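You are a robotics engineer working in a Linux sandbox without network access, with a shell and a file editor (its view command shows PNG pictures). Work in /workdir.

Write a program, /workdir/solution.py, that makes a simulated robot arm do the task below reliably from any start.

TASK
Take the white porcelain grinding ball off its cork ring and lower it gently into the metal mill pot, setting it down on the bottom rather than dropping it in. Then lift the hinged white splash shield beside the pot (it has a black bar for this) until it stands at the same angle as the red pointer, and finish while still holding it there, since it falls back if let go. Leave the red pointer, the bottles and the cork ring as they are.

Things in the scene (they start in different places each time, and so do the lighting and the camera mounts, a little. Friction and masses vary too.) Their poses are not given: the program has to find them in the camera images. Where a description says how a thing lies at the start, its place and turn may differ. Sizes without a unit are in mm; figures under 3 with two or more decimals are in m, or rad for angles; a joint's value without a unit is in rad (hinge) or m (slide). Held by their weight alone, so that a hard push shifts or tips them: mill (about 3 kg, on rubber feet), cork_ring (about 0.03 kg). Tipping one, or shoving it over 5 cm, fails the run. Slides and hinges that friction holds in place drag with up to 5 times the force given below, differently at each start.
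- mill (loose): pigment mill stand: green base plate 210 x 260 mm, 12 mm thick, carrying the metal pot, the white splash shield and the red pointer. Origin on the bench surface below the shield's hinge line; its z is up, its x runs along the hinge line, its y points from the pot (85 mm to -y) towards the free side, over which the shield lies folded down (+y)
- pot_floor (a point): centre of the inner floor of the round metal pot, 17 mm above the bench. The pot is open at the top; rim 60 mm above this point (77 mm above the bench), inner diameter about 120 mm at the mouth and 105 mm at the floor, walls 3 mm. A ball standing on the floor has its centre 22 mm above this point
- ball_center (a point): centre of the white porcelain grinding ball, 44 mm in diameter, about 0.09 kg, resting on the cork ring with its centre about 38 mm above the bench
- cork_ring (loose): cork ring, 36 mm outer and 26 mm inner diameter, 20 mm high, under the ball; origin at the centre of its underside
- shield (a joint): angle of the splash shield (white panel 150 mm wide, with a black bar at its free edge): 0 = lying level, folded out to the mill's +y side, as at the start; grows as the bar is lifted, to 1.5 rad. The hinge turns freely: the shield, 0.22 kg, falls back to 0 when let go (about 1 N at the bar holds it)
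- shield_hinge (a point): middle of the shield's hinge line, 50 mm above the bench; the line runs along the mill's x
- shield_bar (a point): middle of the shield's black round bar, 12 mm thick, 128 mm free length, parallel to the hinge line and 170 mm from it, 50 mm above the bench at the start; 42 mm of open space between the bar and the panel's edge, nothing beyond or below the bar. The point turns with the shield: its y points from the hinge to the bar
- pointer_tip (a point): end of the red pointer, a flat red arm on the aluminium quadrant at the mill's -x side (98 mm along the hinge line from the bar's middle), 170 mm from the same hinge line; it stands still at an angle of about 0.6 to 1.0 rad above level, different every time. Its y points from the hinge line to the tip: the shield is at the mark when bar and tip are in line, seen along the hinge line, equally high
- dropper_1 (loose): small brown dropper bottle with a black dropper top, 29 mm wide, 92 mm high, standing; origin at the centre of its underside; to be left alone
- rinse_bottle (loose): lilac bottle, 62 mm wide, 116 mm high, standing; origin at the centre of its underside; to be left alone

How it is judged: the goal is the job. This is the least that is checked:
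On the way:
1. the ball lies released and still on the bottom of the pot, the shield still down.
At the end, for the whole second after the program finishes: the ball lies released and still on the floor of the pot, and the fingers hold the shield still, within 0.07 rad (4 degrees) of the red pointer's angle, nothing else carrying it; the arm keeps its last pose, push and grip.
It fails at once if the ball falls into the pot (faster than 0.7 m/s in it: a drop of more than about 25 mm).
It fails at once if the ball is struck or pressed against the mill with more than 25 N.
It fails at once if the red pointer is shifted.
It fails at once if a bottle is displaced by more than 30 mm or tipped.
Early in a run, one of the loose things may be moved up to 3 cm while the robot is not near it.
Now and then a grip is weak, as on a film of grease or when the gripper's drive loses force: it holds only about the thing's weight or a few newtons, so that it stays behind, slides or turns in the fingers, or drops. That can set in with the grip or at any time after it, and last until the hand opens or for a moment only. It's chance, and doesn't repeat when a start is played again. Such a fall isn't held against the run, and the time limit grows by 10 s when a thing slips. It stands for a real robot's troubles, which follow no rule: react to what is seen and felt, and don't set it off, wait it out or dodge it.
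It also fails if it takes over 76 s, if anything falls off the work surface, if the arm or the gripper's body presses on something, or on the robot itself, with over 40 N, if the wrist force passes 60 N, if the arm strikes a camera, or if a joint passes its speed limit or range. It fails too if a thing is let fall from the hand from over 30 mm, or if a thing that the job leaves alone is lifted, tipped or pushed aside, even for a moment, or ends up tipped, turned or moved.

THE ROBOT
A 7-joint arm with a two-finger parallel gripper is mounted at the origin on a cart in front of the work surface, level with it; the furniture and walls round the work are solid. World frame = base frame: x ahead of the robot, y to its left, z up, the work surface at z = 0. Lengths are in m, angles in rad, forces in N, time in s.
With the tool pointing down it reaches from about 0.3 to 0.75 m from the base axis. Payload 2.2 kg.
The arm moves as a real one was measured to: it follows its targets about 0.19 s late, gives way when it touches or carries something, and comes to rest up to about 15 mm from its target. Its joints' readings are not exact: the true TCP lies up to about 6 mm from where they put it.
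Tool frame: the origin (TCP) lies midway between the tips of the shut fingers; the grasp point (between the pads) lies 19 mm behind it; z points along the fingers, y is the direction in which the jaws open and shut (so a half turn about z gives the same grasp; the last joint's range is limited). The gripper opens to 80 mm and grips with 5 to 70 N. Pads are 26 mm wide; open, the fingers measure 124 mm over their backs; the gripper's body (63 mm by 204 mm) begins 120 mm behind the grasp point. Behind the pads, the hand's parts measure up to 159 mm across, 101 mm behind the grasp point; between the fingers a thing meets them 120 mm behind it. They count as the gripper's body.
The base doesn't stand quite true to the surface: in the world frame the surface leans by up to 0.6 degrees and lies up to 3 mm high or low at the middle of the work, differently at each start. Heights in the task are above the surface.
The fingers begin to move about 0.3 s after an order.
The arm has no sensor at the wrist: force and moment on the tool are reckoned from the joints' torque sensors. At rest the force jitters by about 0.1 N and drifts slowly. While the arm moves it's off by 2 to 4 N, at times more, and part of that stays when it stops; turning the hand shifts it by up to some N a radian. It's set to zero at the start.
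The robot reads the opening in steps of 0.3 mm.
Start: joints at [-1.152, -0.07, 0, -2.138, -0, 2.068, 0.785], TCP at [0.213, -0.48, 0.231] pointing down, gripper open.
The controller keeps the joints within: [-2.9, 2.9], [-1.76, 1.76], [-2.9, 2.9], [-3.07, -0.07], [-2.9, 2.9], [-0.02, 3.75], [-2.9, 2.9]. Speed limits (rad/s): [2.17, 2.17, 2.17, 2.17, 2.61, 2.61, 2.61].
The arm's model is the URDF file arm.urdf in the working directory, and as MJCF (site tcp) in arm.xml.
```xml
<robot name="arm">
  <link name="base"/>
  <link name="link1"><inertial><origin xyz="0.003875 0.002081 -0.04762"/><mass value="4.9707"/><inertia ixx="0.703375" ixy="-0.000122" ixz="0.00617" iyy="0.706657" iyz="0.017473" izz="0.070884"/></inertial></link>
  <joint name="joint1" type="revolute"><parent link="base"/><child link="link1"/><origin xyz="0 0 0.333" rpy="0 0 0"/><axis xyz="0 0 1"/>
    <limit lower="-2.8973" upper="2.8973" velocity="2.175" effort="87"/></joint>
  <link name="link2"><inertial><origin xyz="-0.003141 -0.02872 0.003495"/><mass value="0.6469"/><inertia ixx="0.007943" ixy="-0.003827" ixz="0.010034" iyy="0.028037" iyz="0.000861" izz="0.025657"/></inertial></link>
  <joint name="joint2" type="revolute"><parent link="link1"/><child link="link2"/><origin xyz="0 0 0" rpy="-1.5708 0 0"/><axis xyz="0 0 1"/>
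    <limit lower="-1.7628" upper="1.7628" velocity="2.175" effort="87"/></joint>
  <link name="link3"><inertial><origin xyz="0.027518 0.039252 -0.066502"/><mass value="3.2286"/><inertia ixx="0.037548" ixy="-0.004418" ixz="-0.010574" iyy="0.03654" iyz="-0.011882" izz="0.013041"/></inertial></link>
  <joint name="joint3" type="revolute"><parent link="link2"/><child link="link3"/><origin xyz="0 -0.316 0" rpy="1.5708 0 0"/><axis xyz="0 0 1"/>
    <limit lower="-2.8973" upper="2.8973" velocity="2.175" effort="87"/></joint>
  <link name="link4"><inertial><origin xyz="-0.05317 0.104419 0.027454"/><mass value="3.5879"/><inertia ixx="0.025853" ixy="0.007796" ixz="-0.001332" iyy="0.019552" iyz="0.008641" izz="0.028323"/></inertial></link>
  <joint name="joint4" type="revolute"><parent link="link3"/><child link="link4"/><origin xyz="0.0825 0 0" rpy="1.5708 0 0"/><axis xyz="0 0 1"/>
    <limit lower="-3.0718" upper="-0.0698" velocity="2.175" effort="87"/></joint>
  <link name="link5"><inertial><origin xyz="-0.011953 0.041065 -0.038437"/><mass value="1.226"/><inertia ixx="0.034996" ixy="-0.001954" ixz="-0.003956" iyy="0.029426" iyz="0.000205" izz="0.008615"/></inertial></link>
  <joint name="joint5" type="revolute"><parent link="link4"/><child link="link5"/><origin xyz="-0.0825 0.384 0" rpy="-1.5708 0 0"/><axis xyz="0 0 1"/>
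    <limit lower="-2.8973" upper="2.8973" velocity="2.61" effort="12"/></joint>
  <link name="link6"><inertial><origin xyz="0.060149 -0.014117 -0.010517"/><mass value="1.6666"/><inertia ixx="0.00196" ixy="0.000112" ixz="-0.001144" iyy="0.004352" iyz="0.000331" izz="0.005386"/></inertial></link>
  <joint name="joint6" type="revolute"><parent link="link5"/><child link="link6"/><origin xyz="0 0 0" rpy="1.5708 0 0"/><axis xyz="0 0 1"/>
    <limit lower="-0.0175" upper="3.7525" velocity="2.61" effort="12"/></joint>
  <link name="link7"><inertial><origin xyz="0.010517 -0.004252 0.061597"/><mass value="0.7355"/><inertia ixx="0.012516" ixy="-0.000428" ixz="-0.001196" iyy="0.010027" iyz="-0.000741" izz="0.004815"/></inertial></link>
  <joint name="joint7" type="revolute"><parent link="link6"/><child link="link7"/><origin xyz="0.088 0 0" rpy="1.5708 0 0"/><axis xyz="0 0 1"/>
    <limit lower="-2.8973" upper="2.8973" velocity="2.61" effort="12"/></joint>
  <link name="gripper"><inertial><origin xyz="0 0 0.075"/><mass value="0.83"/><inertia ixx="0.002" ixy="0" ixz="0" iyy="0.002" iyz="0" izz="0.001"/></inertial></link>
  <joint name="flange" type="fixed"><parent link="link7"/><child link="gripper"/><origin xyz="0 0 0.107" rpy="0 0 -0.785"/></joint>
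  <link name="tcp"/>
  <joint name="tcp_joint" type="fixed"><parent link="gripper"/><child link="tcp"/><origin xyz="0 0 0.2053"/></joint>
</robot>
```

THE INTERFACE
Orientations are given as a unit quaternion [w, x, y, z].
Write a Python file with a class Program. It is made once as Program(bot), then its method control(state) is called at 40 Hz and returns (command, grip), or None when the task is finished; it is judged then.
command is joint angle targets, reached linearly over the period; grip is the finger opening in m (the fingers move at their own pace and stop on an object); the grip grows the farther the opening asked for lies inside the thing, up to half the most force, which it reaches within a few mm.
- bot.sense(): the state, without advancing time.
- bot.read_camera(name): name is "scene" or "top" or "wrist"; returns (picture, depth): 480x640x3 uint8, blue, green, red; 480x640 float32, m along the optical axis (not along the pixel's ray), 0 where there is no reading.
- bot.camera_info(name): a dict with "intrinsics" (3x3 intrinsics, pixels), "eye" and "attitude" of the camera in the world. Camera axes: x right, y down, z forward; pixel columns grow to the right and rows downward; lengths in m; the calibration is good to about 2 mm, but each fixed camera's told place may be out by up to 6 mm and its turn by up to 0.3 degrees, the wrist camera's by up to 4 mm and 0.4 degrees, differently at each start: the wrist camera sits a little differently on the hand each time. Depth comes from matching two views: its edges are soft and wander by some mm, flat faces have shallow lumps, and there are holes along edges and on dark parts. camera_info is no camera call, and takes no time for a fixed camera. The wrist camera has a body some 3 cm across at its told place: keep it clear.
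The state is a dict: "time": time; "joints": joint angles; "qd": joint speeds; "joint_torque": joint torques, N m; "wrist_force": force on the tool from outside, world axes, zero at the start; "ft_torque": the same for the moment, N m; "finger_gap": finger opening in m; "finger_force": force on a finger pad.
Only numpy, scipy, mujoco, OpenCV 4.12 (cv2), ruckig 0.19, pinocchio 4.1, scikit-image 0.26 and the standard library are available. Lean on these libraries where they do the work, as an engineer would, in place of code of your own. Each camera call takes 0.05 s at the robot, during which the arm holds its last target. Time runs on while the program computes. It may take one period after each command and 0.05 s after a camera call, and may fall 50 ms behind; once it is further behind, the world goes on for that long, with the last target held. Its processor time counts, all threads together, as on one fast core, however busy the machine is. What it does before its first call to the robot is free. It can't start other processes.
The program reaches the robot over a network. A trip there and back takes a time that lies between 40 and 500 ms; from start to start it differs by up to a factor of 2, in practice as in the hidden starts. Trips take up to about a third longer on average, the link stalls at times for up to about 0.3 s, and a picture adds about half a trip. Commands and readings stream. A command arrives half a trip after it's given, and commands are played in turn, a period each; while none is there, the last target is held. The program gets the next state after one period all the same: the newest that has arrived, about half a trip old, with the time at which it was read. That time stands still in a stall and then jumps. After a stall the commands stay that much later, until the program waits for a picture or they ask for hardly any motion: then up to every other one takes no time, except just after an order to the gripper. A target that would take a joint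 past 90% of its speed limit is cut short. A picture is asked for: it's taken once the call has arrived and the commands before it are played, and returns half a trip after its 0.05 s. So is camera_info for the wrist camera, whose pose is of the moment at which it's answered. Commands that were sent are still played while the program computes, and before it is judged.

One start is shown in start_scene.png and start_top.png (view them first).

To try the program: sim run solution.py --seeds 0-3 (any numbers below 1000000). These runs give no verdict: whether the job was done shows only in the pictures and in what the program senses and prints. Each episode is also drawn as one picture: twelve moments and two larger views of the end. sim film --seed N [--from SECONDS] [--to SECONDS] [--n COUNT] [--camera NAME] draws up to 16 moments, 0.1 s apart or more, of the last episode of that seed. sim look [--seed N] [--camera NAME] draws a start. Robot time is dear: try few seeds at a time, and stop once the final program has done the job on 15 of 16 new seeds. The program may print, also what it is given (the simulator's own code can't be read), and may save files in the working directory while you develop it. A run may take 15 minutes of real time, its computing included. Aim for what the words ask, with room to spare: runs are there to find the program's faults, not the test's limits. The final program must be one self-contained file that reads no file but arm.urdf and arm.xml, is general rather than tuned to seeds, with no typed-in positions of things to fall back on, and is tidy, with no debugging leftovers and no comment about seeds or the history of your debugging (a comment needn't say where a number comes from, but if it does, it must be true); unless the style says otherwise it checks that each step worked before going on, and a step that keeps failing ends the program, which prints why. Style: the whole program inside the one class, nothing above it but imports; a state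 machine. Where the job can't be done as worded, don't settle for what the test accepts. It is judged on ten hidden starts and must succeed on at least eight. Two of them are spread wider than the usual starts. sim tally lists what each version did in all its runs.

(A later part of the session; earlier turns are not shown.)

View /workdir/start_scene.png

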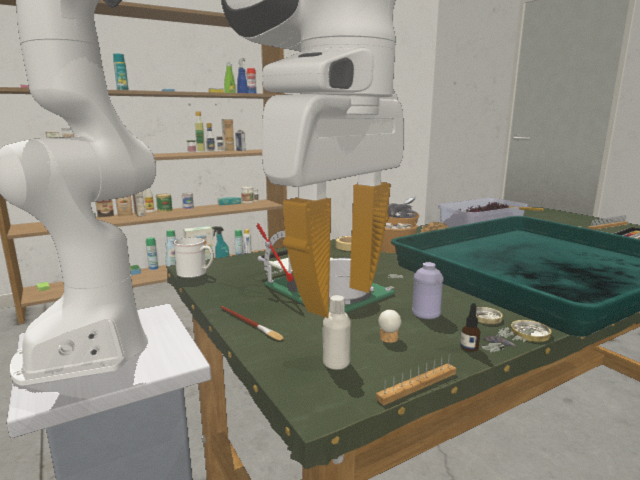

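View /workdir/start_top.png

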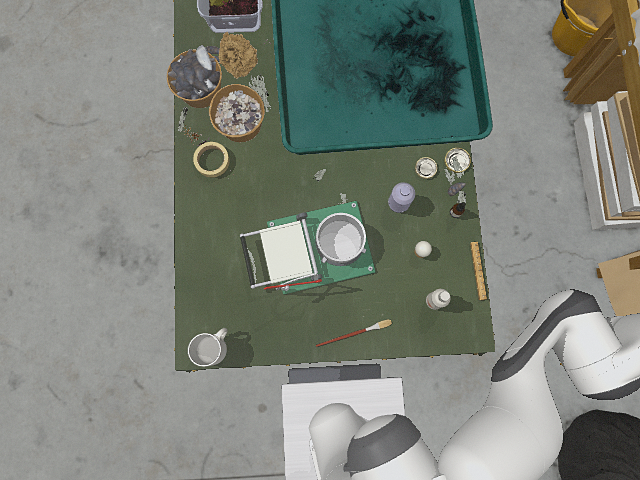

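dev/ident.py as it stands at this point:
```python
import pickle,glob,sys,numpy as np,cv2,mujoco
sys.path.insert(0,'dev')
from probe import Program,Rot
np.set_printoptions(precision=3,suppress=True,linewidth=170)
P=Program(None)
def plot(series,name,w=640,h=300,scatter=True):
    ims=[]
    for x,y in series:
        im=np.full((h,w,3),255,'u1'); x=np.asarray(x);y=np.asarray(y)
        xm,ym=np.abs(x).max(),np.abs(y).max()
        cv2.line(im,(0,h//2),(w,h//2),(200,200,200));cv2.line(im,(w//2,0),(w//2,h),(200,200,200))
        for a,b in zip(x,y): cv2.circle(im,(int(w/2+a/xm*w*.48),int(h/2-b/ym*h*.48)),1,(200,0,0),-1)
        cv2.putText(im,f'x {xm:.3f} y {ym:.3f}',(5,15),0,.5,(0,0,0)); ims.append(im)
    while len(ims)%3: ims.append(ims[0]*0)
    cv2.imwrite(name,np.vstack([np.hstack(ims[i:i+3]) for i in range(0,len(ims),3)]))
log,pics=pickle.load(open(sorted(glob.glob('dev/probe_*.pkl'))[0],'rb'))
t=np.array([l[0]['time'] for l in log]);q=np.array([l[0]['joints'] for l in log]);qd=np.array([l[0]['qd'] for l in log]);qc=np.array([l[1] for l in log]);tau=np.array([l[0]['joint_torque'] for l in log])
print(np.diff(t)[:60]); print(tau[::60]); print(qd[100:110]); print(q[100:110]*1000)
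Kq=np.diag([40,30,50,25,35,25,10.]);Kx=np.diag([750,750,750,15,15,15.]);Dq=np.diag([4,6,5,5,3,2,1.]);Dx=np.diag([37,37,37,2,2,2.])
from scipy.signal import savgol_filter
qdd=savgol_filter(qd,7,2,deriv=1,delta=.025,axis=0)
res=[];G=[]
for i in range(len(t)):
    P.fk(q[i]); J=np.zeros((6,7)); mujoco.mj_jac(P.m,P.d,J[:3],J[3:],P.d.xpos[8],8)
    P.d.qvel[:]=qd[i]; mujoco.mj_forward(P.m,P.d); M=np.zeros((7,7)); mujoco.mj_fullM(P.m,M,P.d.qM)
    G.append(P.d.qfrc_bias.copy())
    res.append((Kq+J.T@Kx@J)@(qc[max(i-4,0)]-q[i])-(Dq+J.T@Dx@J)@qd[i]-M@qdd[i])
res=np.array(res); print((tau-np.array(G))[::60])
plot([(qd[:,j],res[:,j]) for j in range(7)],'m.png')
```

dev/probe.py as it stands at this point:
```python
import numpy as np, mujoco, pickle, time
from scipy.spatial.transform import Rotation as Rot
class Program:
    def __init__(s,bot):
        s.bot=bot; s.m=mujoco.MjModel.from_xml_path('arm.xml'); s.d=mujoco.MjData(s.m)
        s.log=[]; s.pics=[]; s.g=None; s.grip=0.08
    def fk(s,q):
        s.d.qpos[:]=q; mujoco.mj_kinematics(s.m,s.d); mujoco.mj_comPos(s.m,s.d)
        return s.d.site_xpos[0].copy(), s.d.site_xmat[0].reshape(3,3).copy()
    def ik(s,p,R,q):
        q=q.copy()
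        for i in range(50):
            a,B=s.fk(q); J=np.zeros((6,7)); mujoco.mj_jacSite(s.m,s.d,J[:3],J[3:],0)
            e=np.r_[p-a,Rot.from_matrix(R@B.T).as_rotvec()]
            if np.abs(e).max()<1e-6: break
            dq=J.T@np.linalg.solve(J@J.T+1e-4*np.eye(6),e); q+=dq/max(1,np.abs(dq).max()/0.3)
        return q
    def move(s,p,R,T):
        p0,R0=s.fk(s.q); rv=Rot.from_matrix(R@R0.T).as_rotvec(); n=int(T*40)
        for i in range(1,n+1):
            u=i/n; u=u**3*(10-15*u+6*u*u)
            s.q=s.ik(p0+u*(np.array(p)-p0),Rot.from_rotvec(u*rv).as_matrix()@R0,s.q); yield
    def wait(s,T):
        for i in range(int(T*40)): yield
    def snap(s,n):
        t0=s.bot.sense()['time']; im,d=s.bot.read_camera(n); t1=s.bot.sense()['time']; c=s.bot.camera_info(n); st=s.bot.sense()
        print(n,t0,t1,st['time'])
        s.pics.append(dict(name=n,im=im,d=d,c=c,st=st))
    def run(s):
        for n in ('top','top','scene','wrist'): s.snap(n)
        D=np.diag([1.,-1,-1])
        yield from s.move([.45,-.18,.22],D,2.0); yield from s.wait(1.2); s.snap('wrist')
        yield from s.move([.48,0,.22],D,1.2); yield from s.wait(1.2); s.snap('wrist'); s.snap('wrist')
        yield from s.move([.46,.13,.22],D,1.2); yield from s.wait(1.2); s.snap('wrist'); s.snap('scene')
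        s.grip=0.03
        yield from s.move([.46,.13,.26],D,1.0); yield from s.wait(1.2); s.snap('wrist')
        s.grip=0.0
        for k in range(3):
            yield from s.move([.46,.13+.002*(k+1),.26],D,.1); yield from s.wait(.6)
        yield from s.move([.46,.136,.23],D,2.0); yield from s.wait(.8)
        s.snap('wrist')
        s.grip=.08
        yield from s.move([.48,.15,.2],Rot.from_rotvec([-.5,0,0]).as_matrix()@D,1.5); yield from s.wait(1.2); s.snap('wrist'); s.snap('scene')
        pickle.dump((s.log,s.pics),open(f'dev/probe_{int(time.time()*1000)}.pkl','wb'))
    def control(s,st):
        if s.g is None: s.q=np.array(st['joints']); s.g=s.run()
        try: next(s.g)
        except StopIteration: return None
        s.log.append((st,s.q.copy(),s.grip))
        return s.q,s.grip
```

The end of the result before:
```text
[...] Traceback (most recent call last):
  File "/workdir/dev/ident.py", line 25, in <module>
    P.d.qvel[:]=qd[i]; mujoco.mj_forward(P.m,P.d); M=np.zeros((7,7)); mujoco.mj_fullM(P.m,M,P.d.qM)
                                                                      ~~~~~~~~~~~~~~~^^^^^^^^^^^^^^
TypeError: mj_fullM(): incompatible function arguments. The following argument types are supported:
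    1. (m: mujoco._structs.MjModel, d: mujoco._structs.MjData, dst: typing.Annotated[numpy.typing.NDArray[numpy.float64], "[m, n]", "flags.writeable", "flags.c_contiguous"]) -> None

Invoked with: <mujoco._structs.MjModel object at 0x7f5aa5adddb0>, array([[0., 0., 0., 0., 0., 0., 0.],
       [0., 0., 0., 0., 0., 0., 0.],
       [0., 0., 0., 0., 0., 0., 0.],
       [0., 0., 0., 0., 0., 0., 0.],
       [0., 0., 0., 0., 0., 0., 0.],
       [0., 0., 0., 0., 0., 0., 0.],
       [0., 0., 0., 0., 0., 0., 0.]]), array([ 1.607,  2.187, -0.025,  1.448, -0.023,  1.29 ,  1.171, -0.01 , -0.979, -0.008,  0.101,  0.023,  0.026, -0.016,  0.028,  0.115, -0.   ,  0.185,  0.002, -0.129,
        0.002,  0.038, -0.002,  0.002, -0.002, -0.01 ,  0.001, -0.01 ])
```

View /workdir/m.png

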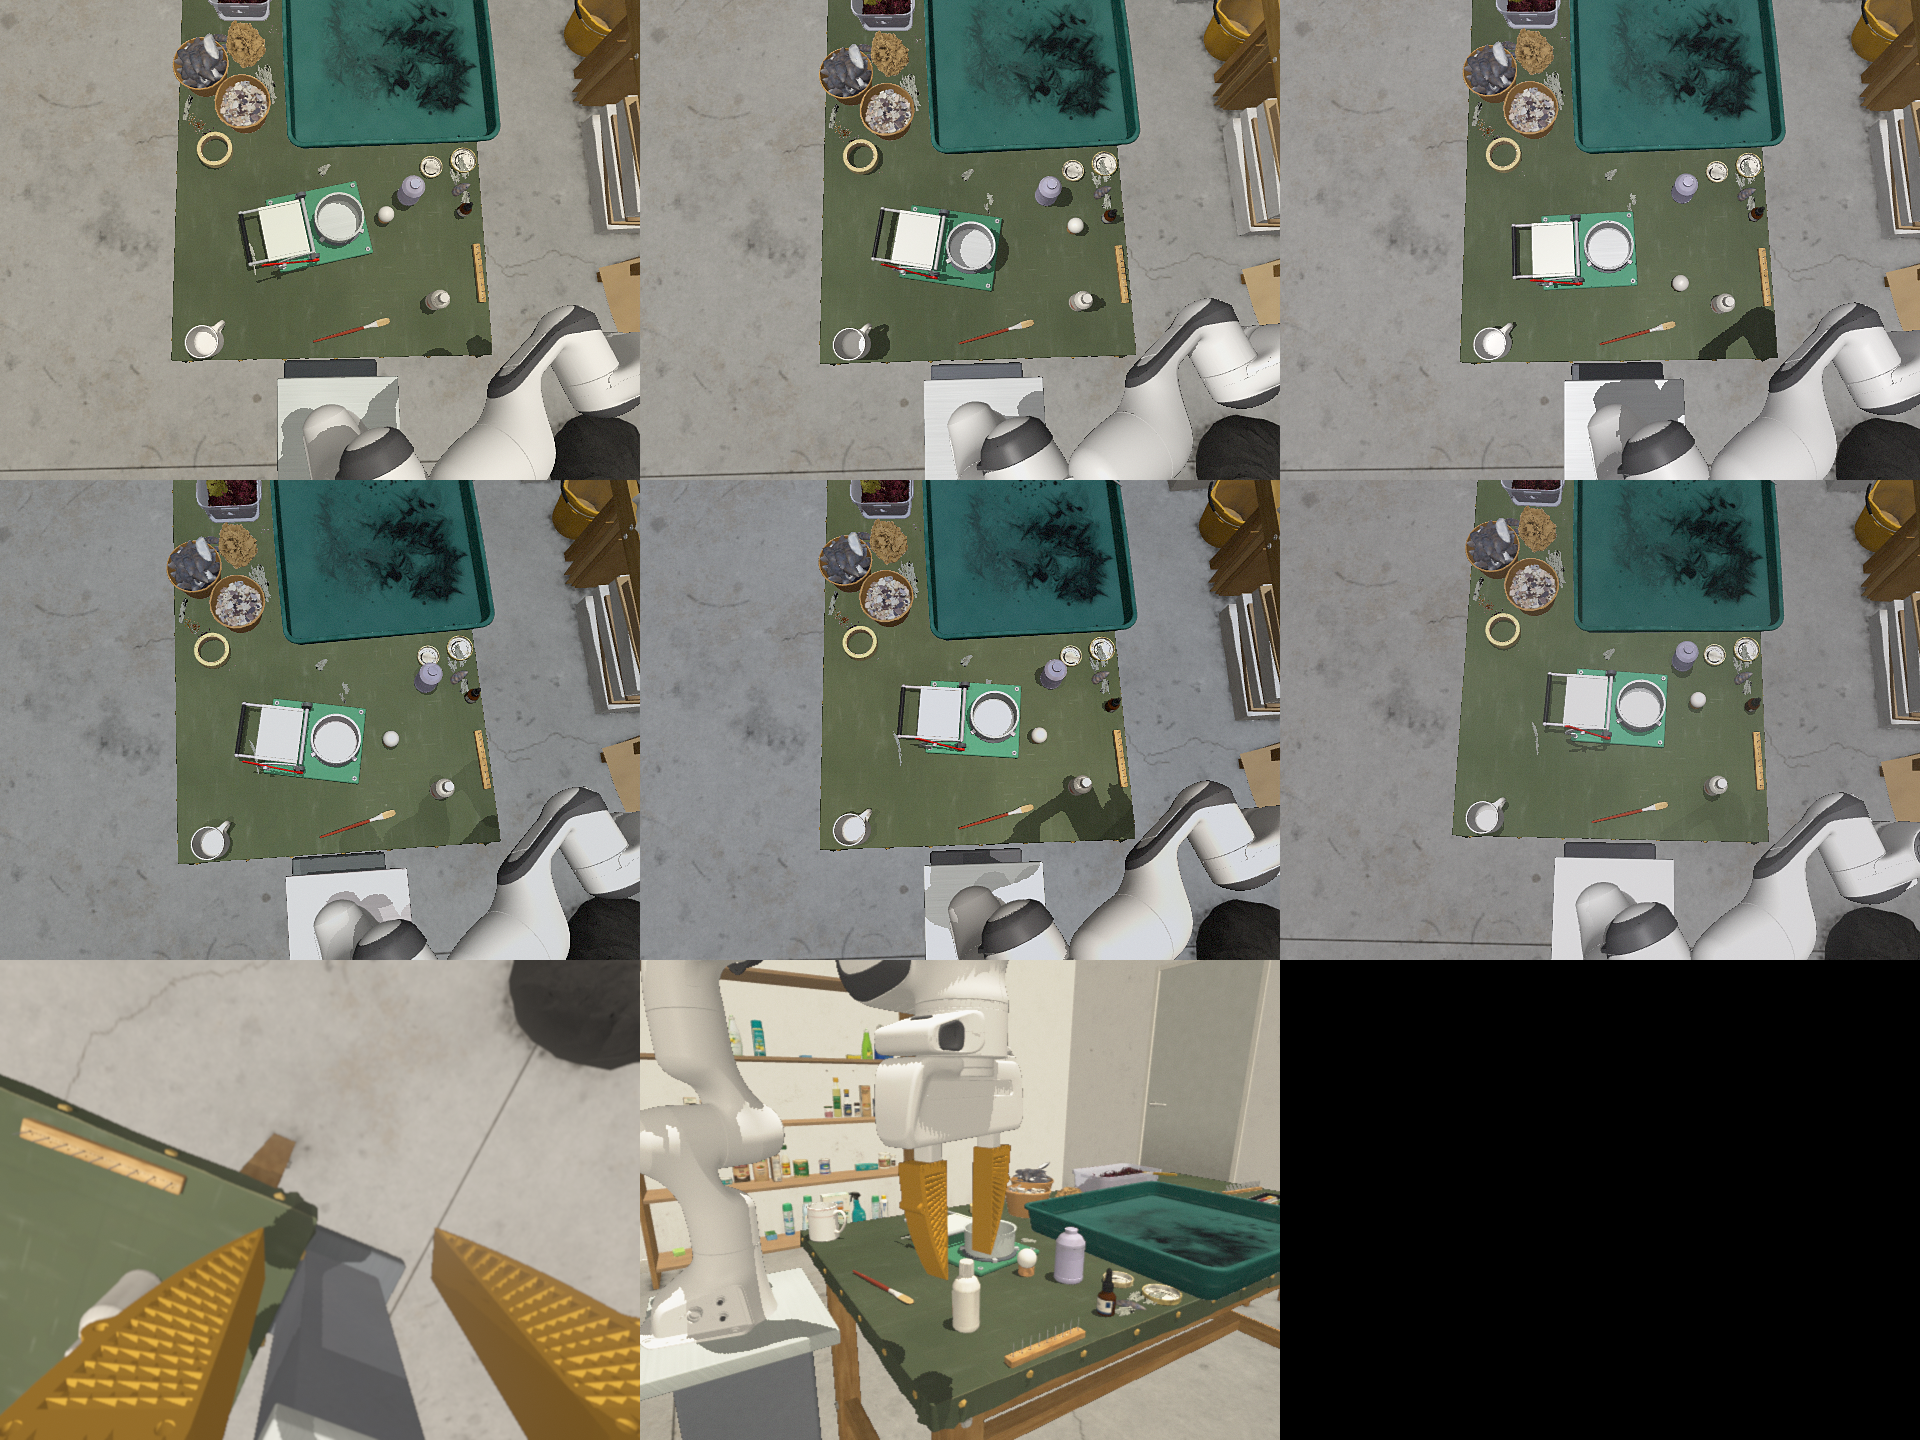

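```bash
cd /workdir; sed -i 's/mujoco.mj_fullM(P.m,M,P.d.qM)/mujoco.mj_fullM(P.m,P.d,M)/' dev/ident.py; python3 dev/ident.py | tail -13
```

View /workdir/m.png

```text
 [ -734.695  -208.216   340.39  -2309.614    58.342  2099.56    365.182]]
[[ 0.201 -0.14   0.256  0.573  0.027  0.145  0.057]
 [-1.949 -0.973 -1.922  0.932  0.77   0.953  0.005]
 [-2.394  0.753 -2.442  1.922  0.607  0.892  0.075]
 [-2.509 -0.133 -2.599  0.581  0.849  0.294  0.526]
 [-0.838 -0.559 -0.751  0.811  0.837  0.342  0.673]
 [-2.116 -0.356 -2.077 -0.159  0.778 -0.208  0.691]
 [-2.64  -0.584 -3.59   0.374  0.716 -1.018  0.496]
 [-1.792 -0.931 -2.743  1.109  0.745 -0.893  0.471]
 [-1.613 -0.42  -2.008  0.652  0.761 -1.07   0.646]
 [-1.539  0.543 -1.572 -0.511  0.651  0.03   0.695]
 [-1.738  1.046 -1.364 -0.863  0.437  0.491  0.696]
 [-1.347  0.044 -1.62   1.098 -0.634 -1.45   0.614]]
```

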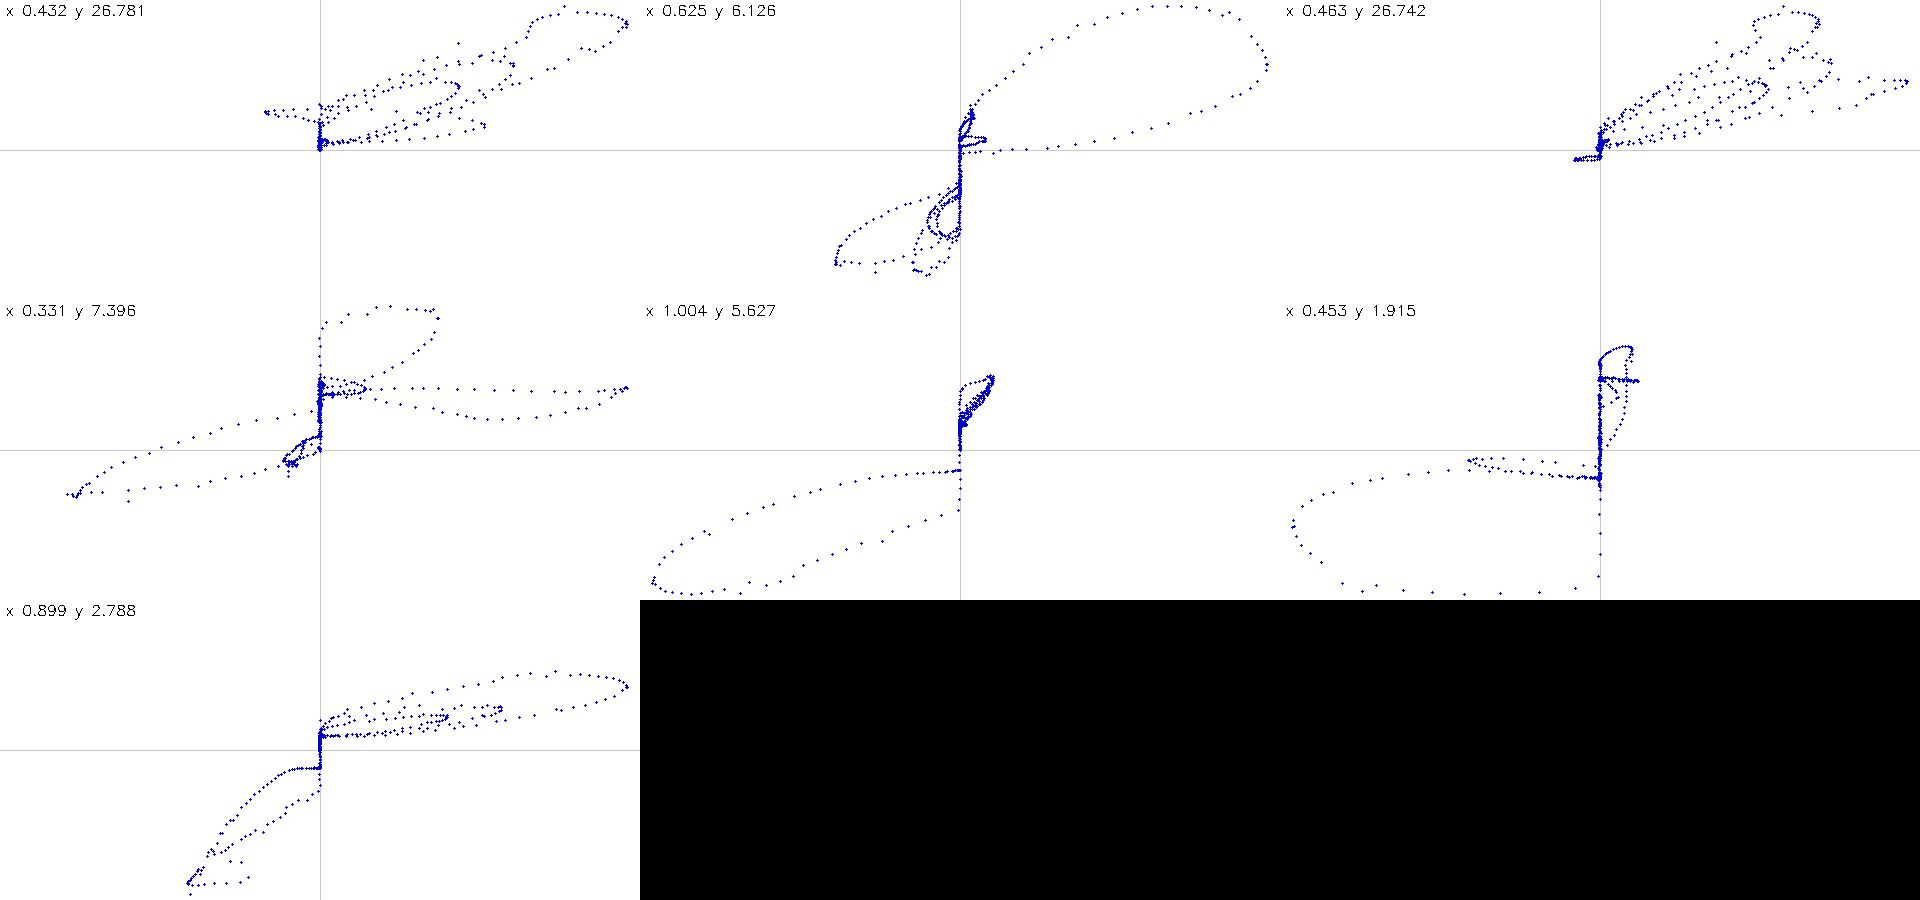

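```bash
cd /workdir; cat >> dev/ident.py <<'E'
print('----')
G=np.array(G); F=np.array([l[0]['wrist_force'] for l in log]); Mo=np.array([l[0]['ft_torque'] for l in log])
Js=[];Jt=[]
for i in range(len(t)):
    P.fk(q[i]); J=np.zeros((6,7)); mujoco.mj_jac(P.m,P.d,J[:3],J[3:],P.d.xpos[8],8); Js.append(J)
    J=np.zeros((6,7)); mujoco.mj_jacSite(P.m,P.d,J[:3],J[3:],0); Jt.append(J)
Js=np.array(Js);Jt=np.array(Jt)
ext=np.einsum('nij,ni->nj',Jt,np.c_[F,Mo])
ks=[]
for i in range(0,len(t),12):
    e=qc[max(i-4,0)]-q[i]
    if np.abs(qd[i]).max()<.02: print(i,'tau-G',tau[i]-G[i],'+ext',tau[i]-G[i]+ext[i],'Ke',(Kq+Js[i].T@Kx@Js[i])@e)
E
python3 dev/ident.py | sed -n '/----/,$p'
```

```text
----
0 tau-G [ 0.201 -0.14   0.256  0.573  0.027  0.145  0.057] +ext [ 0.204 -0.14   0.258  0.573  0.034  0.145  0.054] Ke [ 0.003 -0.     0.003 -0.001  0.    -0.    -0.   ]
12 tau-G [ 0.382  0.185  0.411  0.48  -0.008  0.224 -0.054] +ext [ 0.576  0.098  0.603  0.076  0.075 -0.177 -0.048] Ke [ 1.959 -0.667  1.999 -0.078  0.071 -0.013 -0.269]
96 tau-G [-2.123  0.774 -2.089  1.895  0.58   0.938  0.088] +ext [ 0.336  0.979  0.201  1.574  1.433  0.466 -0.286] Ke [ 0.49   0.13   0.436  2.887  0.736  1.145 -0.381]
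108 tau-G [-2.213  0.884 -2.227  1.808  0.59   0.893  0.106] +ext [ 0.356  1.09   0.163  1.549  1.499  0.465 -0.284] Ke [ 0.473  0.108  0.419  2.826  0.742  1.126 -0.352]
120 tau-G [-2.394  0.753 -2.442  1.922  0.607  0.892  0.075] +ext [ 0.392  1.026  0.152  1.65   1.589  0.459 -0.364] Ke [ 0.474  0.111  0.421  2.821  0.743  1.125 -0.35 ]
132 tau-G [-2.527  0.657 -2.509  2.084  0.575  0.996  0.096] +ext [ 0.289  1.055  0.122  1.637  1.557  0.468 -0.357] Ke [ 0.476  0.112  0.424  2.818  0.744  1.124 -0.349]
192 tau-G [-2.43  -0.317 -2.344  0.663  0.802  0.338  0.662] +ext [-0.282 -0.261 -0.377  1.47   1.544  0.61   0.311] Ke [ 0.003 -1.436 -0.071  2.297  0.929  0.72   0.287]
204 tau-G [-2.394 -0.309 -2.282  0.785  0.779  0.379  0.64 ] +ext [-0.297 -0.313 -0.376  1.53   1.524  0.559  0.31 ] Ke [ 0.01  -1.438 -0.064  2.302  0.927  0.72   0.28 ]
216 tau-G [-2.516 -0.384 -2.445  1.009  0.822  0.466  0.631] +ext [-0.13  -0.144 -0.247  1.404  1.701  0.435  0.285] Ke [ 0.008 -1.435 -0.066  2.298  0.926  0.72   0.279]
228 tau-G [-2.604 -0.281 -2.588  0.744  0.776  0.392  0.719] +ext [-0.165 -0.225 -0.369  1.545  1.684  0.573  0.358] Ke [ 0.012 -1.437 -0.061  2.299  0.928  0.72   0.279]
288 tau-G [-2.056 -0.349 -2.087 -0.141  0.829 -0.225  0.676] +ext [-0.049 -0.289 -0.3    1.157  1.556  0.315  0.317] Ke [ 0.542 -1.266  0.373  1.439  0.968  0.147  0.286]
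300 tau-G [-2.116 -0.356 -2.077 -0.159  0.778 -0.208  0.691] +ext [ 0.012 -0.281 -0.181  1.087  1.566  0.271  0.34 ] Ke [ 0.547 -1.267  0.378  1.442  0.965  0.147  0.28 ]
312 tau-G [-2.043 -0.338 -2.031 -0.15   0.803 -0.244  0.711] +ext [ 0.141 -0.295 -0.095  1.199  1.619  0.274  0.352] Ke [ 0.544 -1.269  0.376  1.443  0.964  0.148  0.28 ]
324 tau-G [-2.154 -0.209 -2.146 -0.219  0.821 -0.214  0.726] +ext [ 0.099 -0.21  -0.158  1.122  1.665  0.247  0.373] Ke [ 0.546 -1.268  0.377  1.443  0.965  0.148  0.28 ]
336 tau-G [-2.044 -0.993 -2.261  0.74   0.841 -0.319  0.666] +ext [ 0.053 -0.881 -0.386  1.956  1.619  0.168  0.308] Ke [ 0.529 -3.62  -0.43   4.45   1.054  0.133  0.249]
372 tau-G [-2.462 -1.265 -3.516  1.267  0.689 -0.809  0.535] +ext [-0.012 -0.544 -1.199  2.409  1.809 -0.013  0.07 ] Ke [ 0.045 -1.774 -1.154  2.992  0.922 -0.402 -0.006]
384 tau-G [-2.183 -1.117 -3.257  1.219  0.734 -0.836  0.446] +ext [-0.037 -0.578 -1.254  2.429  1.71  -0.047  0.018] Ke [ 0.056 -1.791 -1.143  3.03   0.922 -0.37  -0.008]
396 tau-G [-2.204 -1.163 -3.235  1.218  0.751 -0.848  0.461] +ext [ 0.049 -0.63  -1.135  2.493  1.778 -0.025  0.033] Ke [ 0.054 -1.79  -1.145  3.029  0.923 -0.37  -0.007]
408 tau-G [-2.118 -1.17  -3.188  1.222  0.708 -0.819  0.438] +ext [ 0.024 -0.628 -1.186  2.389  1.674 -0.057  0.007] Ke [ 0.055 -1.79  -1.144  3.029  0.923 -0.37  -0.007]
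420 tau-G [-1.792 -0.931 -2.743  1.109  0.745 -0.893  0.471] +ext [ 0.487 -0.498 -0.64   2.462  1.764 -0.074  0.042] Ke [ 0.779 -1.836 -0.292  3.264  0.988 -0.347  0.033]
432 tau-G [-1.982 -0.84  -2.857  1.033  0.765 -0.876  0.485] +ext [ 0.352 -0.531 -0.735  2.485  1.786 -0.067  0.044] Ke [ 0.778 -1.838 -0.292  3.264  0.972 -0.346  0.031]
444 tau-G [-1.795 -0.781 -2.611  1.097  0.781 -0.88   0.512] +ext [ 0.496 -0.508 -0.538  2.512  1.786 -0.141  0.083] Ke [ 1.507 -1.88   0.567  3.502  1.051 -0.323  0.073]
456 tau-G [-1.649 -0.435 -2.293  0.497  0.76  -1.085  0.574] +ext [ 0.784 -0.512 -0.18   2.58   1.814 -0.036  0.115] Ke [ 1.472 -1.799  0.557  3.338  1.012 -0.362  0.07 ]
468 tau-G [-1.615 -0.55  -2.304  0.664  0.783 -1.029  0.575] +ext [ 0.833 -0.553 -0.156  2.708  1.85   0.039  0.118] Ke [ 1.547 -1.798  0.646  3.353  1.018 -0.361  0.074]
480 tau-G [-1.613 -0.42  -2.008  0.652  0.761 -1.07   0.646] +ext [ 0.878 -0.427  0.174  2.539  1.848 -0.173  0.205] Ke [ 1.812 -1.714  1.111  3.376  1.038 -0.359  0.135]
492 tau-G [-1.565 -0.382 -2.022  0.591  0.775 -1.097  0.619] +ext [ 0.885 -0.431  0.12   2.634  1.823 -0.072  0.155] Ke [ 1.653 -1.67   0.985  3.311  1.026 -0.364  0.145]
504 tau-G [-1.646 -0.35  -2.054  0.561  0.743 -1.085  0.645] +ext [ 0.825 -0.397  0.1    2.687  1.831  0.006  0.188] Ke [ 1.65  -1.568  1.019  3.169  1.022 -0.364  0.146]
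516 tau-G [-1.624  0.043 -1.918  0.046  0.756 -1.04   0.648] +ext [0.838 0.013 0.241 2.093 1.81  0.019 0.18 ] Ke [ 1.657 -0.663  1.355  1.923  1.007 -0.368  0.151]
528 tau-G [-1.884  0.604 -1.853 -0.771  0.665 -0.64   0.653] +ext [0.706 0.834 0.479 0.873 1.787 0.199 0.178] Ke [ 1.533  1.218  1.882 -0.61   0.956 -0.339  0.174]
576 tau-G [-1.555  0.765 -1.257 -0.604  0.439  0.523  0.673] +ext [0.506 0.585 0.51  1.054 1.274 1.214 0.315] Ke [1.047 0.495 1.371 0.604 0.633 0.969 0.28 ]
588 tau-G [-1.69   1.049 -1.279 -0.864  0.442  0.47   0.638] +ext [0.433 0.795 0.524 0.791 1.293 1.075 0.281] Ke [1.045 0.416 1.341 0.711 0.632 0.959 0.279]
600 tau-G [-1.738  1.046 -1.364 -0.863  0.437  0.491  0.696] +ext [0.455 0.777 0.499 0.853 1.326 1.112 0.345] Ke [1.045 0.417 1.341 0.708 0.632 0.957 0.278]
612 tau-G [-1.802  1.044 -1.397 -0.848  0.407  0.544  0.667] +ext [0.379 0.782 0.455 0.796 1.283 1.117 0.309] Ke [1.213 0.456 1.651 0.74  0.512 0.957 0.309]
684 tau-G [-1.016  0.001 -1.409  1.16  -0.715 -1.555  0.696] +ext [1.129 0.689 0.919 3.1   0.054 0.893 0.278] Ke [ 1.452 -0.372  1.094  2.96  -0.804 -0.379  0.251]
696 tau-G [-1.052 -0.099 -1.418  1.469 -0.79  -1.425  0.69 ] +ext [1.071 0.845 0.858 2.956 0.167 0.829 0.293] Ke [ 1.425 -0.278  1.058  2.79  -0.792 -0.381  0.247]
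708 tau-G [-0.992 -0.108 -1.385  1.483 -0.773 -1.411  0.701] +ext [1.039 0.804 0.799 2.935 0.163 0.769 0.31 ] Ke [ 1.423 -0.277  1.057  2.79  -0.792 -0.381  0.247]
```

```bash
cd /workdir; cat > dev/an2.py <<'E'
import pickle,glob,sys,numpy as np,cv2
sys.path.insert(0,'dev')
from probe import Program,Rot
np.set_printoptions(precision=4,suppress=True,linewidth=170)
P=Program(None)
def cloud(p):
    c=p['c']; R=Rot.from_quat(c['attitude'],scalar_first=True).as_matrix();K=np.array(c['intrinsics'])
    v,u=np.mgrid[:480,:640]; r=np.dstack([(u-K[0,2])/K[0,0],(v-K[1,2])/K[1,1],np.ones_like(u)])
    return (r*p['d'][...,None])@R.T+c['eye']
rows=[]
for k,f in enumerate(sorted(glob.glob('dev/probe_*.pkl'))):
    log,pics=pickle.load(open(f,'rb'))
    p=pics[0]; X=cloud(p); z=cv2.applyColorMap(np.clip((X[...,2]+.02)/.16*255,0,255).astype('u1'),cv2.COLORMAP_TURBO); z[p['d']==0]=0
    up=lambda a:cv2.resize(a[140:340,210:490],None,fx=3,fy=3,interpolation=cv2.INTER_NEAREST)
    rows.append(np.hstack([up(p['im']),up(z)]))
    for p in pics:
        if p['name']=='scene': continue
        X=cloud(p); m=(p['d']>0)&(abs(X[...,2])<.012)&(X[...,0]>.25)&(X[...,0]<.7)&(abs(X[...,1])<.35)
        Y=X[m]; 
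        for it in range(3):
            A=np.c_[Y[:,0]-.5,Y[:,1],np.ones(len(Y))]; c=np.linalg.lstsq(A,Y[:,2],rcond=None)[0]; r=A@c-Y[:,2]; Y=Y[abs(r)<2*r.std()]
        print(p['name'],c,r.std())
    p=pics[5]; a,B=P.fk(p['st']['joints']); T=(cloud(p)-a)@B; m=(p['d']>0)&(p['d']<.215); Y=T[m]
    for z0 in np.arange(.005,-.12,-.01):
        s=Y[abs(Y[:,2]-z0)<.002]; o=[]
        for sg in (-1,1):
            w=s[s[:,1]*sg>0]
            if len(w)>5:o+=list(np.percentile(w[:,1]*sg,[3,97]))+list(np.percentile(w[:,0],[3,90]))
        print(round(z0,3),np.array(o)*1000)
    rows.append(np.hstack([cv2.resize(p['im'][250:330,230:470],(840,280),interpolation=cv2.INTER_NEAREST),cv2.resize(pics[3]['im'][250:330,230:470],(840,280),interpolation=cv2.INTER_NEAREST)]))
cv2.imwrite('m.png',np.vstack(rows))
E
python3 dev/an2.py
```

View /workdir/m.png

```text
top [-0.0072  0.003   0.    ] 0.003486615832094129
top [-0.0069  0.0029 -0.    ] 0.00353670715408576
wrist [-0.0097 -0.0092 -0.001 ] 0.0007334452298942033
wrist [-0.003  -0.0072  0.0021] 0.000761561958304529
wrist [-0.0005 -0.0035  0.0031] 0.0007835477928988525
wrist [-0.0006 -0.0035  0.0031] 0.0007814633846604506
wrist [ 0.0002 -0.0008  0.0033] 0.0007683881403368355
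wrist [-0.0001 -0.0013  0.0034] 0.0008062280656711914
wrist [-0.0002 -0.0006  0.0033] 0.0007827186155593234
wrist [-0.0037  0.0044  0.0009] 0.0008363763386449399
0.005 [ 42.5958 107.9298 -31.9997   4.0942  40.1932 108.5876 -24.8603   8.6652]
-0.005 [ 41.5063  57.0501 -33.8949  11.079   37.9725  72.361  -26.3805  11.8839]
-0.015 [ 40.9889  66.1385 -19.2712  11.4821  37.6284  58.4986 -20.9861  11.6584]
-0.025 [ 41.2633  60.8415 -17.3402  11.465   37.2581  59.3696 -13.6053  11.9977]
-0.035 [ 41.282   62.4904 -10.6424  11.8022  37.4242  64.481  -17.1543  11.9203]
-0.045 [ 41.3596  66.8224 -15.1813  12.2357  37.4862  67.3195 -11.9481  12.1952]
-0.055 [ 41.4215  70.6116 -10.0973  12.1402  37.6098  66.6449 -10.7972  12.1626]
-0.065 [ 41.2782  72.3836 -10.2703  12.1813  37.495   67.4196 -11.3243  12.2559]
-0.075 [ 41.5746  73.4849  -7.9213  12.4162  37.6603  69.0124 -10.3526  12.5074]
-0.085 [ 41.4557  79.3945  -7.5507  12.4064  37.6039  68.744  -10.6237  12.5949]
-0.095 [41.2698 77.2878 -6.6353 12.6343 37.4905 62.3372 -9.7276 12.6073]
-0.105 [41.3443 77.9809  0.7593 12.7486 37.608  55.1786 -2.2624 12.8709]
-0.115 [41.2958 79.1355  9.3574 12.9301 37.632  47.5859  6.4266 13.0476]
top [0.0023 0.0071 0.0066] 0.0029210015111166394
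top [0.001  0.0073 0.0066] 0.0028121846328540336
wrist [-0.0022 -0.0049 -0.0045] 0.0007778288377258692
wrist [ 0.0092 -0.0042  0.0005] 0.0008036058719904432
wrist [ 0.0112 -0.0008  0.0022] 0.0007990032450976046
wrist [ 0.0112 -0.0007  0.0022] 0.0008067344867176562
wrist [0.012  0.0021 0.0029] 0.0007895786765577058
wrist [0.0118 0.0014 0.0032] 0.0008121813943919278
wrist [0.0117 0.002  0.0031] 0.0008027531667089709
wrist [0.0101 0.0072 0.0023] 0.0008134673578388557
0.005 [ 39.4855 112.8283 -38.5832   7.4263  43.7296  80.4834 -21.1846   6.1123]
-0.005 [ 38.4855  51.3031 -25.8944  10.5763  41.3067  68.8054 -15.8972   9.9962]
-0.015 [ 38.3398  54.9721 -23.589   10.4654  40.5846  64.9688 -15.086    9.8941]
-0.025 [ 38.2642  58.5123 -11.9849  10.6597  40.6437  59.5055 -16.8891   9.9417]
-0.035 [ 38.3174  62.4066 -12.2592  10.9274  40.5505  64.4078 -17.3636  10.4059]
-0.045 [ 38.5721  65.5653 -12.988   11.0175  40.3223  64.9551 -13.96    10.5263]
-0.055 [ 38.3875  67.6102 -10.8169  11.6952  40.3662  68.1253 -13.8488  10.7251]
-0.065 [ 38.2191  68.9154  -8.6137  11.4122  40.7703  69.7312 -12.4107  10.8383]
-0.075 [ 38.1249  74.9321 -10.2054  11.2456  40.7249  71.7788 -11.5522  10.9294]
-0.085 [ 38.1657  75.7962  -7.5962  11.5273  40.4871  70.5663 -11.5924  10.9805]
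-0.095 [ 38.1846  74.1355  -6.3078  11.5084  40.362   61.7795 -11.3354  11.0325]
-0.105 [38.2547 75.9452  0.3994 11.5862 40.4616 55.6761 -3.0291 11.1824]
-0.115 [38.4682 75.9587  8.9311 11.9362 40.311  48.5513  6.4228 11.4057]
```

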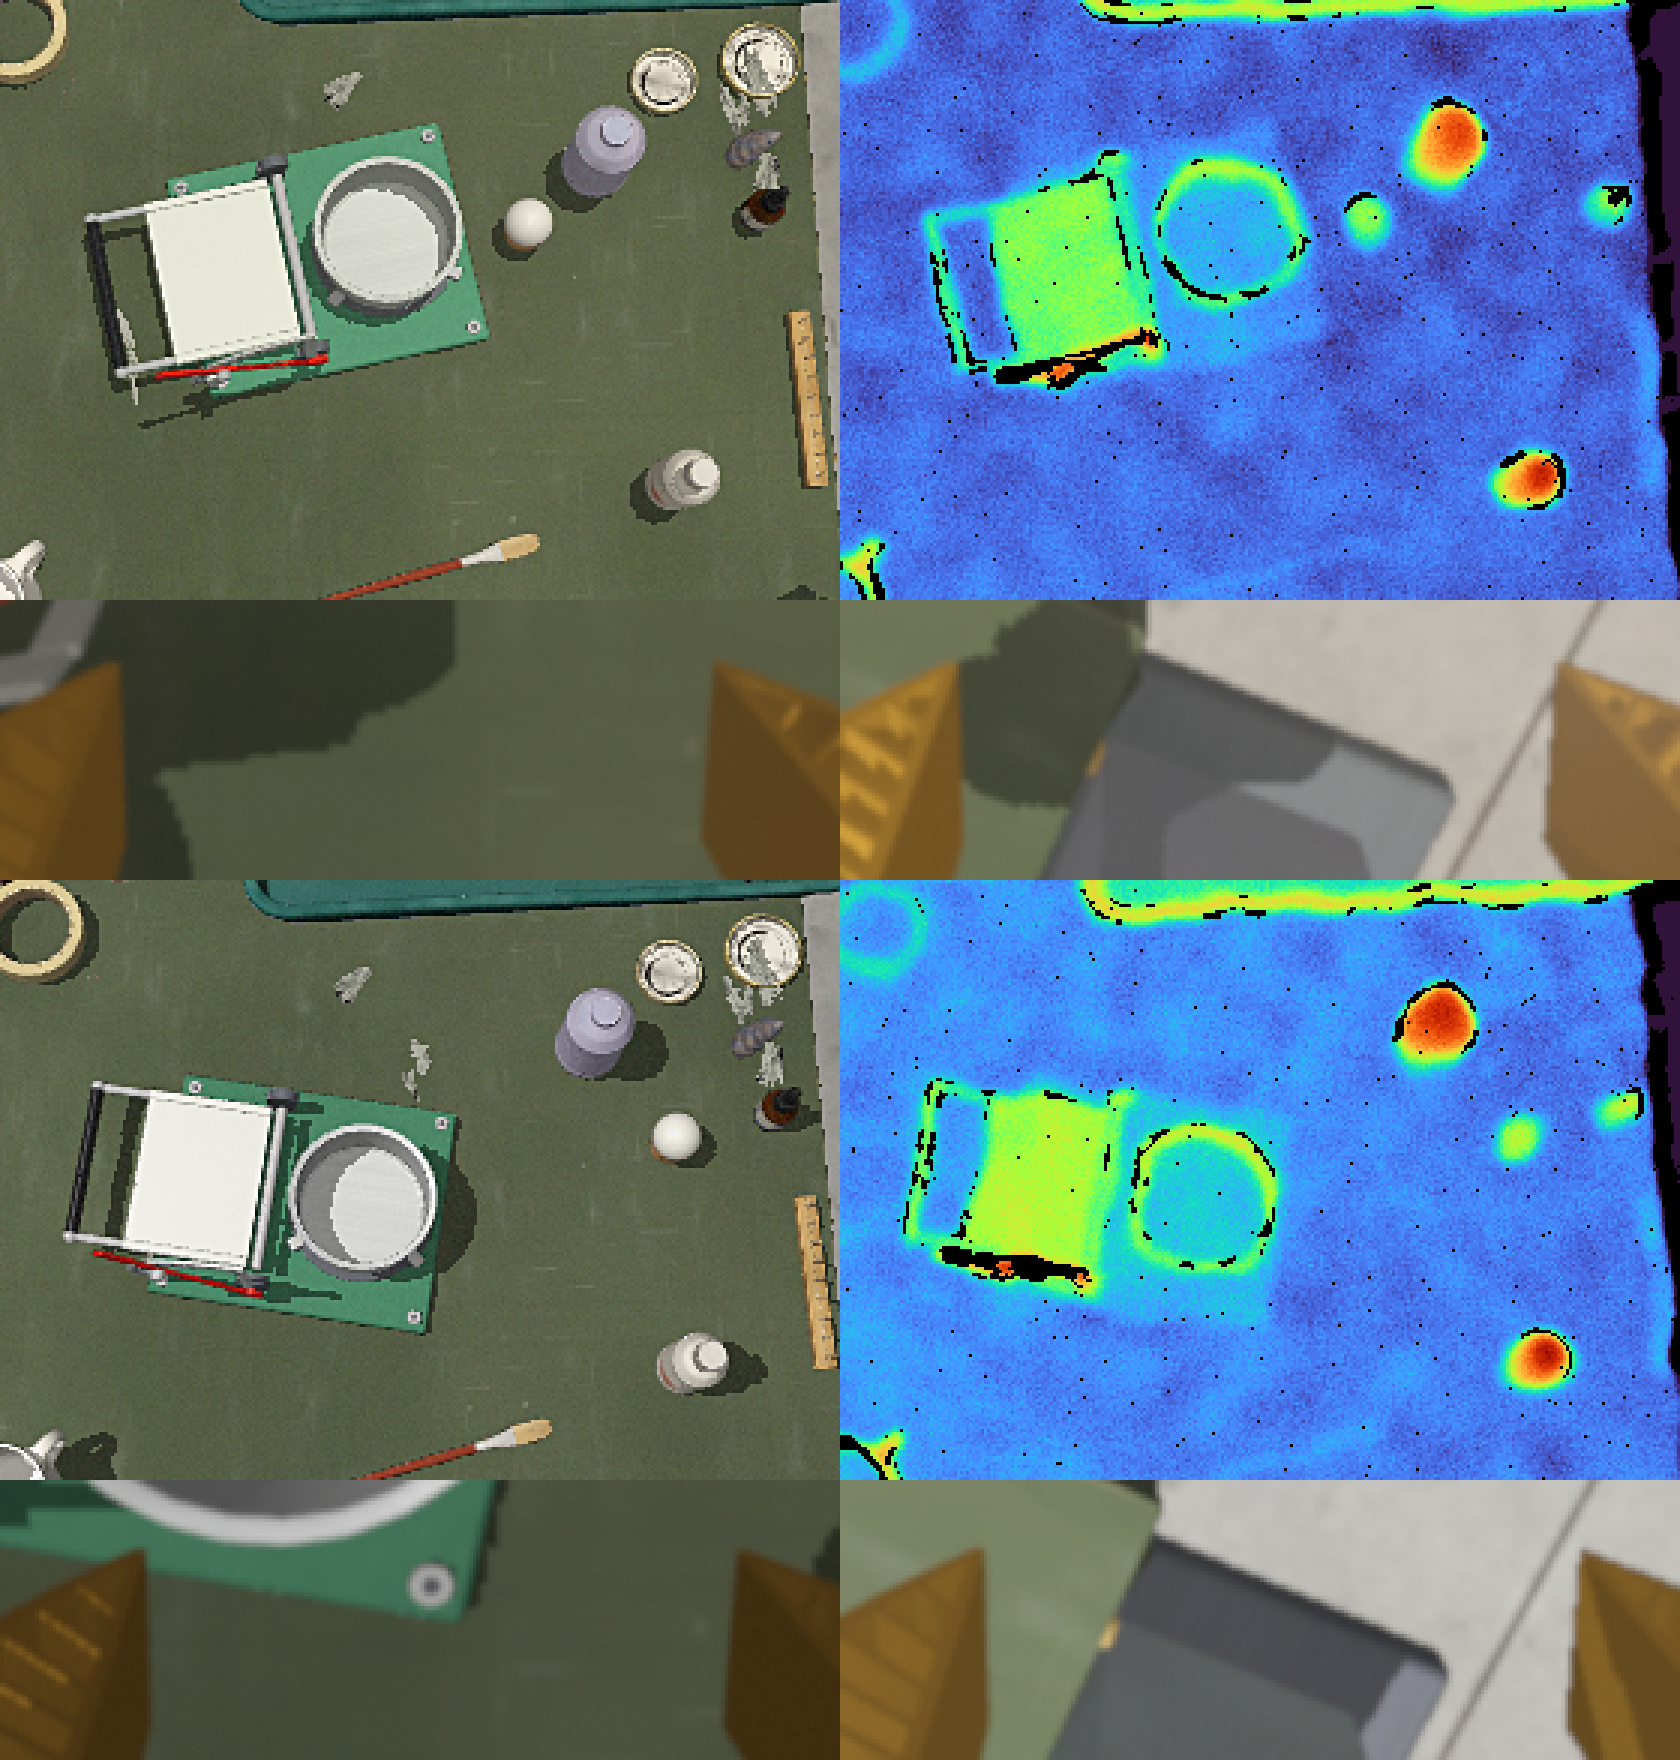

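```bash
cd /workdir; python3 - <<'E'
s=open('dev/probe.py').read()
a=s.index("        for n in ('top'"); b=s.index("        pickle.dump")
s=s[:a]+'''        for n in ('top','wrist'): s.snap(n)
        D=np.diag([1.,-1,-1])
        yield from s.move([.53,-.03,.25],D,2.0); yield from s.wait(.8); s.snap('wrist')
        yield from s.move([.52,-.12,.33],D,1.0)
        def wig(T,amp,fs):
            q0=s.q.copy(); n=int(T*40)
            for i in range(n+1):
                t=i/40; w=min(1,t/1.,(T-t)/1.); w=w*w*(3-2*w)
                s.q=q0+w*amp*np.sin(2*np.pi*fs*t); yield
        f=np.array([.21,.29,.17,.37,.25,.33,.41])
        yield from wig(12,np.array([.05,.04,.05,.05,.08,.08,.08]),f)
        yield from wig(5,np.array([.06,.04,.05,.05,.1,.1,.1]),f[::-1]*2.5)
        F=Rot.from_rotvec([-.3,0,0]).as_matrix()@Rot.from_rotvec([0,0,3.1]).as_matrix()@D
        yield from s.move([.54,0,.33],Rot.from_rotvec([0,0,1.55]).as_matrix()@D,1.5)
        yield from s.move([.56,.17,.33],F,1.8)
        yield from wig(8,np.array([.04,.035,.04,.04,.07,.07,.07]),f[[2,0,4,1,6,3,5]]*1.2)
        yield from s.move([.58,.2,.22],F,1.2); yield from s.wait(.8); s.snap('wrist')
'''+s[b:].replace('dev/probe_','dev/id_')
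open('dev/probe2.py','w').write(s)
E
sim run dev/probe2.py --seeds 3
```

```text
seed 3: ran (36.29 s)
  peaks (forces smoothed over 0.04 s; joint_speed as a share of its limit): {'wrist_N': 2.84, 'joint_speed': 0.6}
  printed:
    top 0.0 0.1167 0.1167
    wrist 0.1167 0.275 0.3333
    wrist 3.125 3.2917 3.3583
    wrist 34.7333 34.8917 34.9583
seed 3 drawn, picture: /workdir/pics/film_3_3.png
1 run
```

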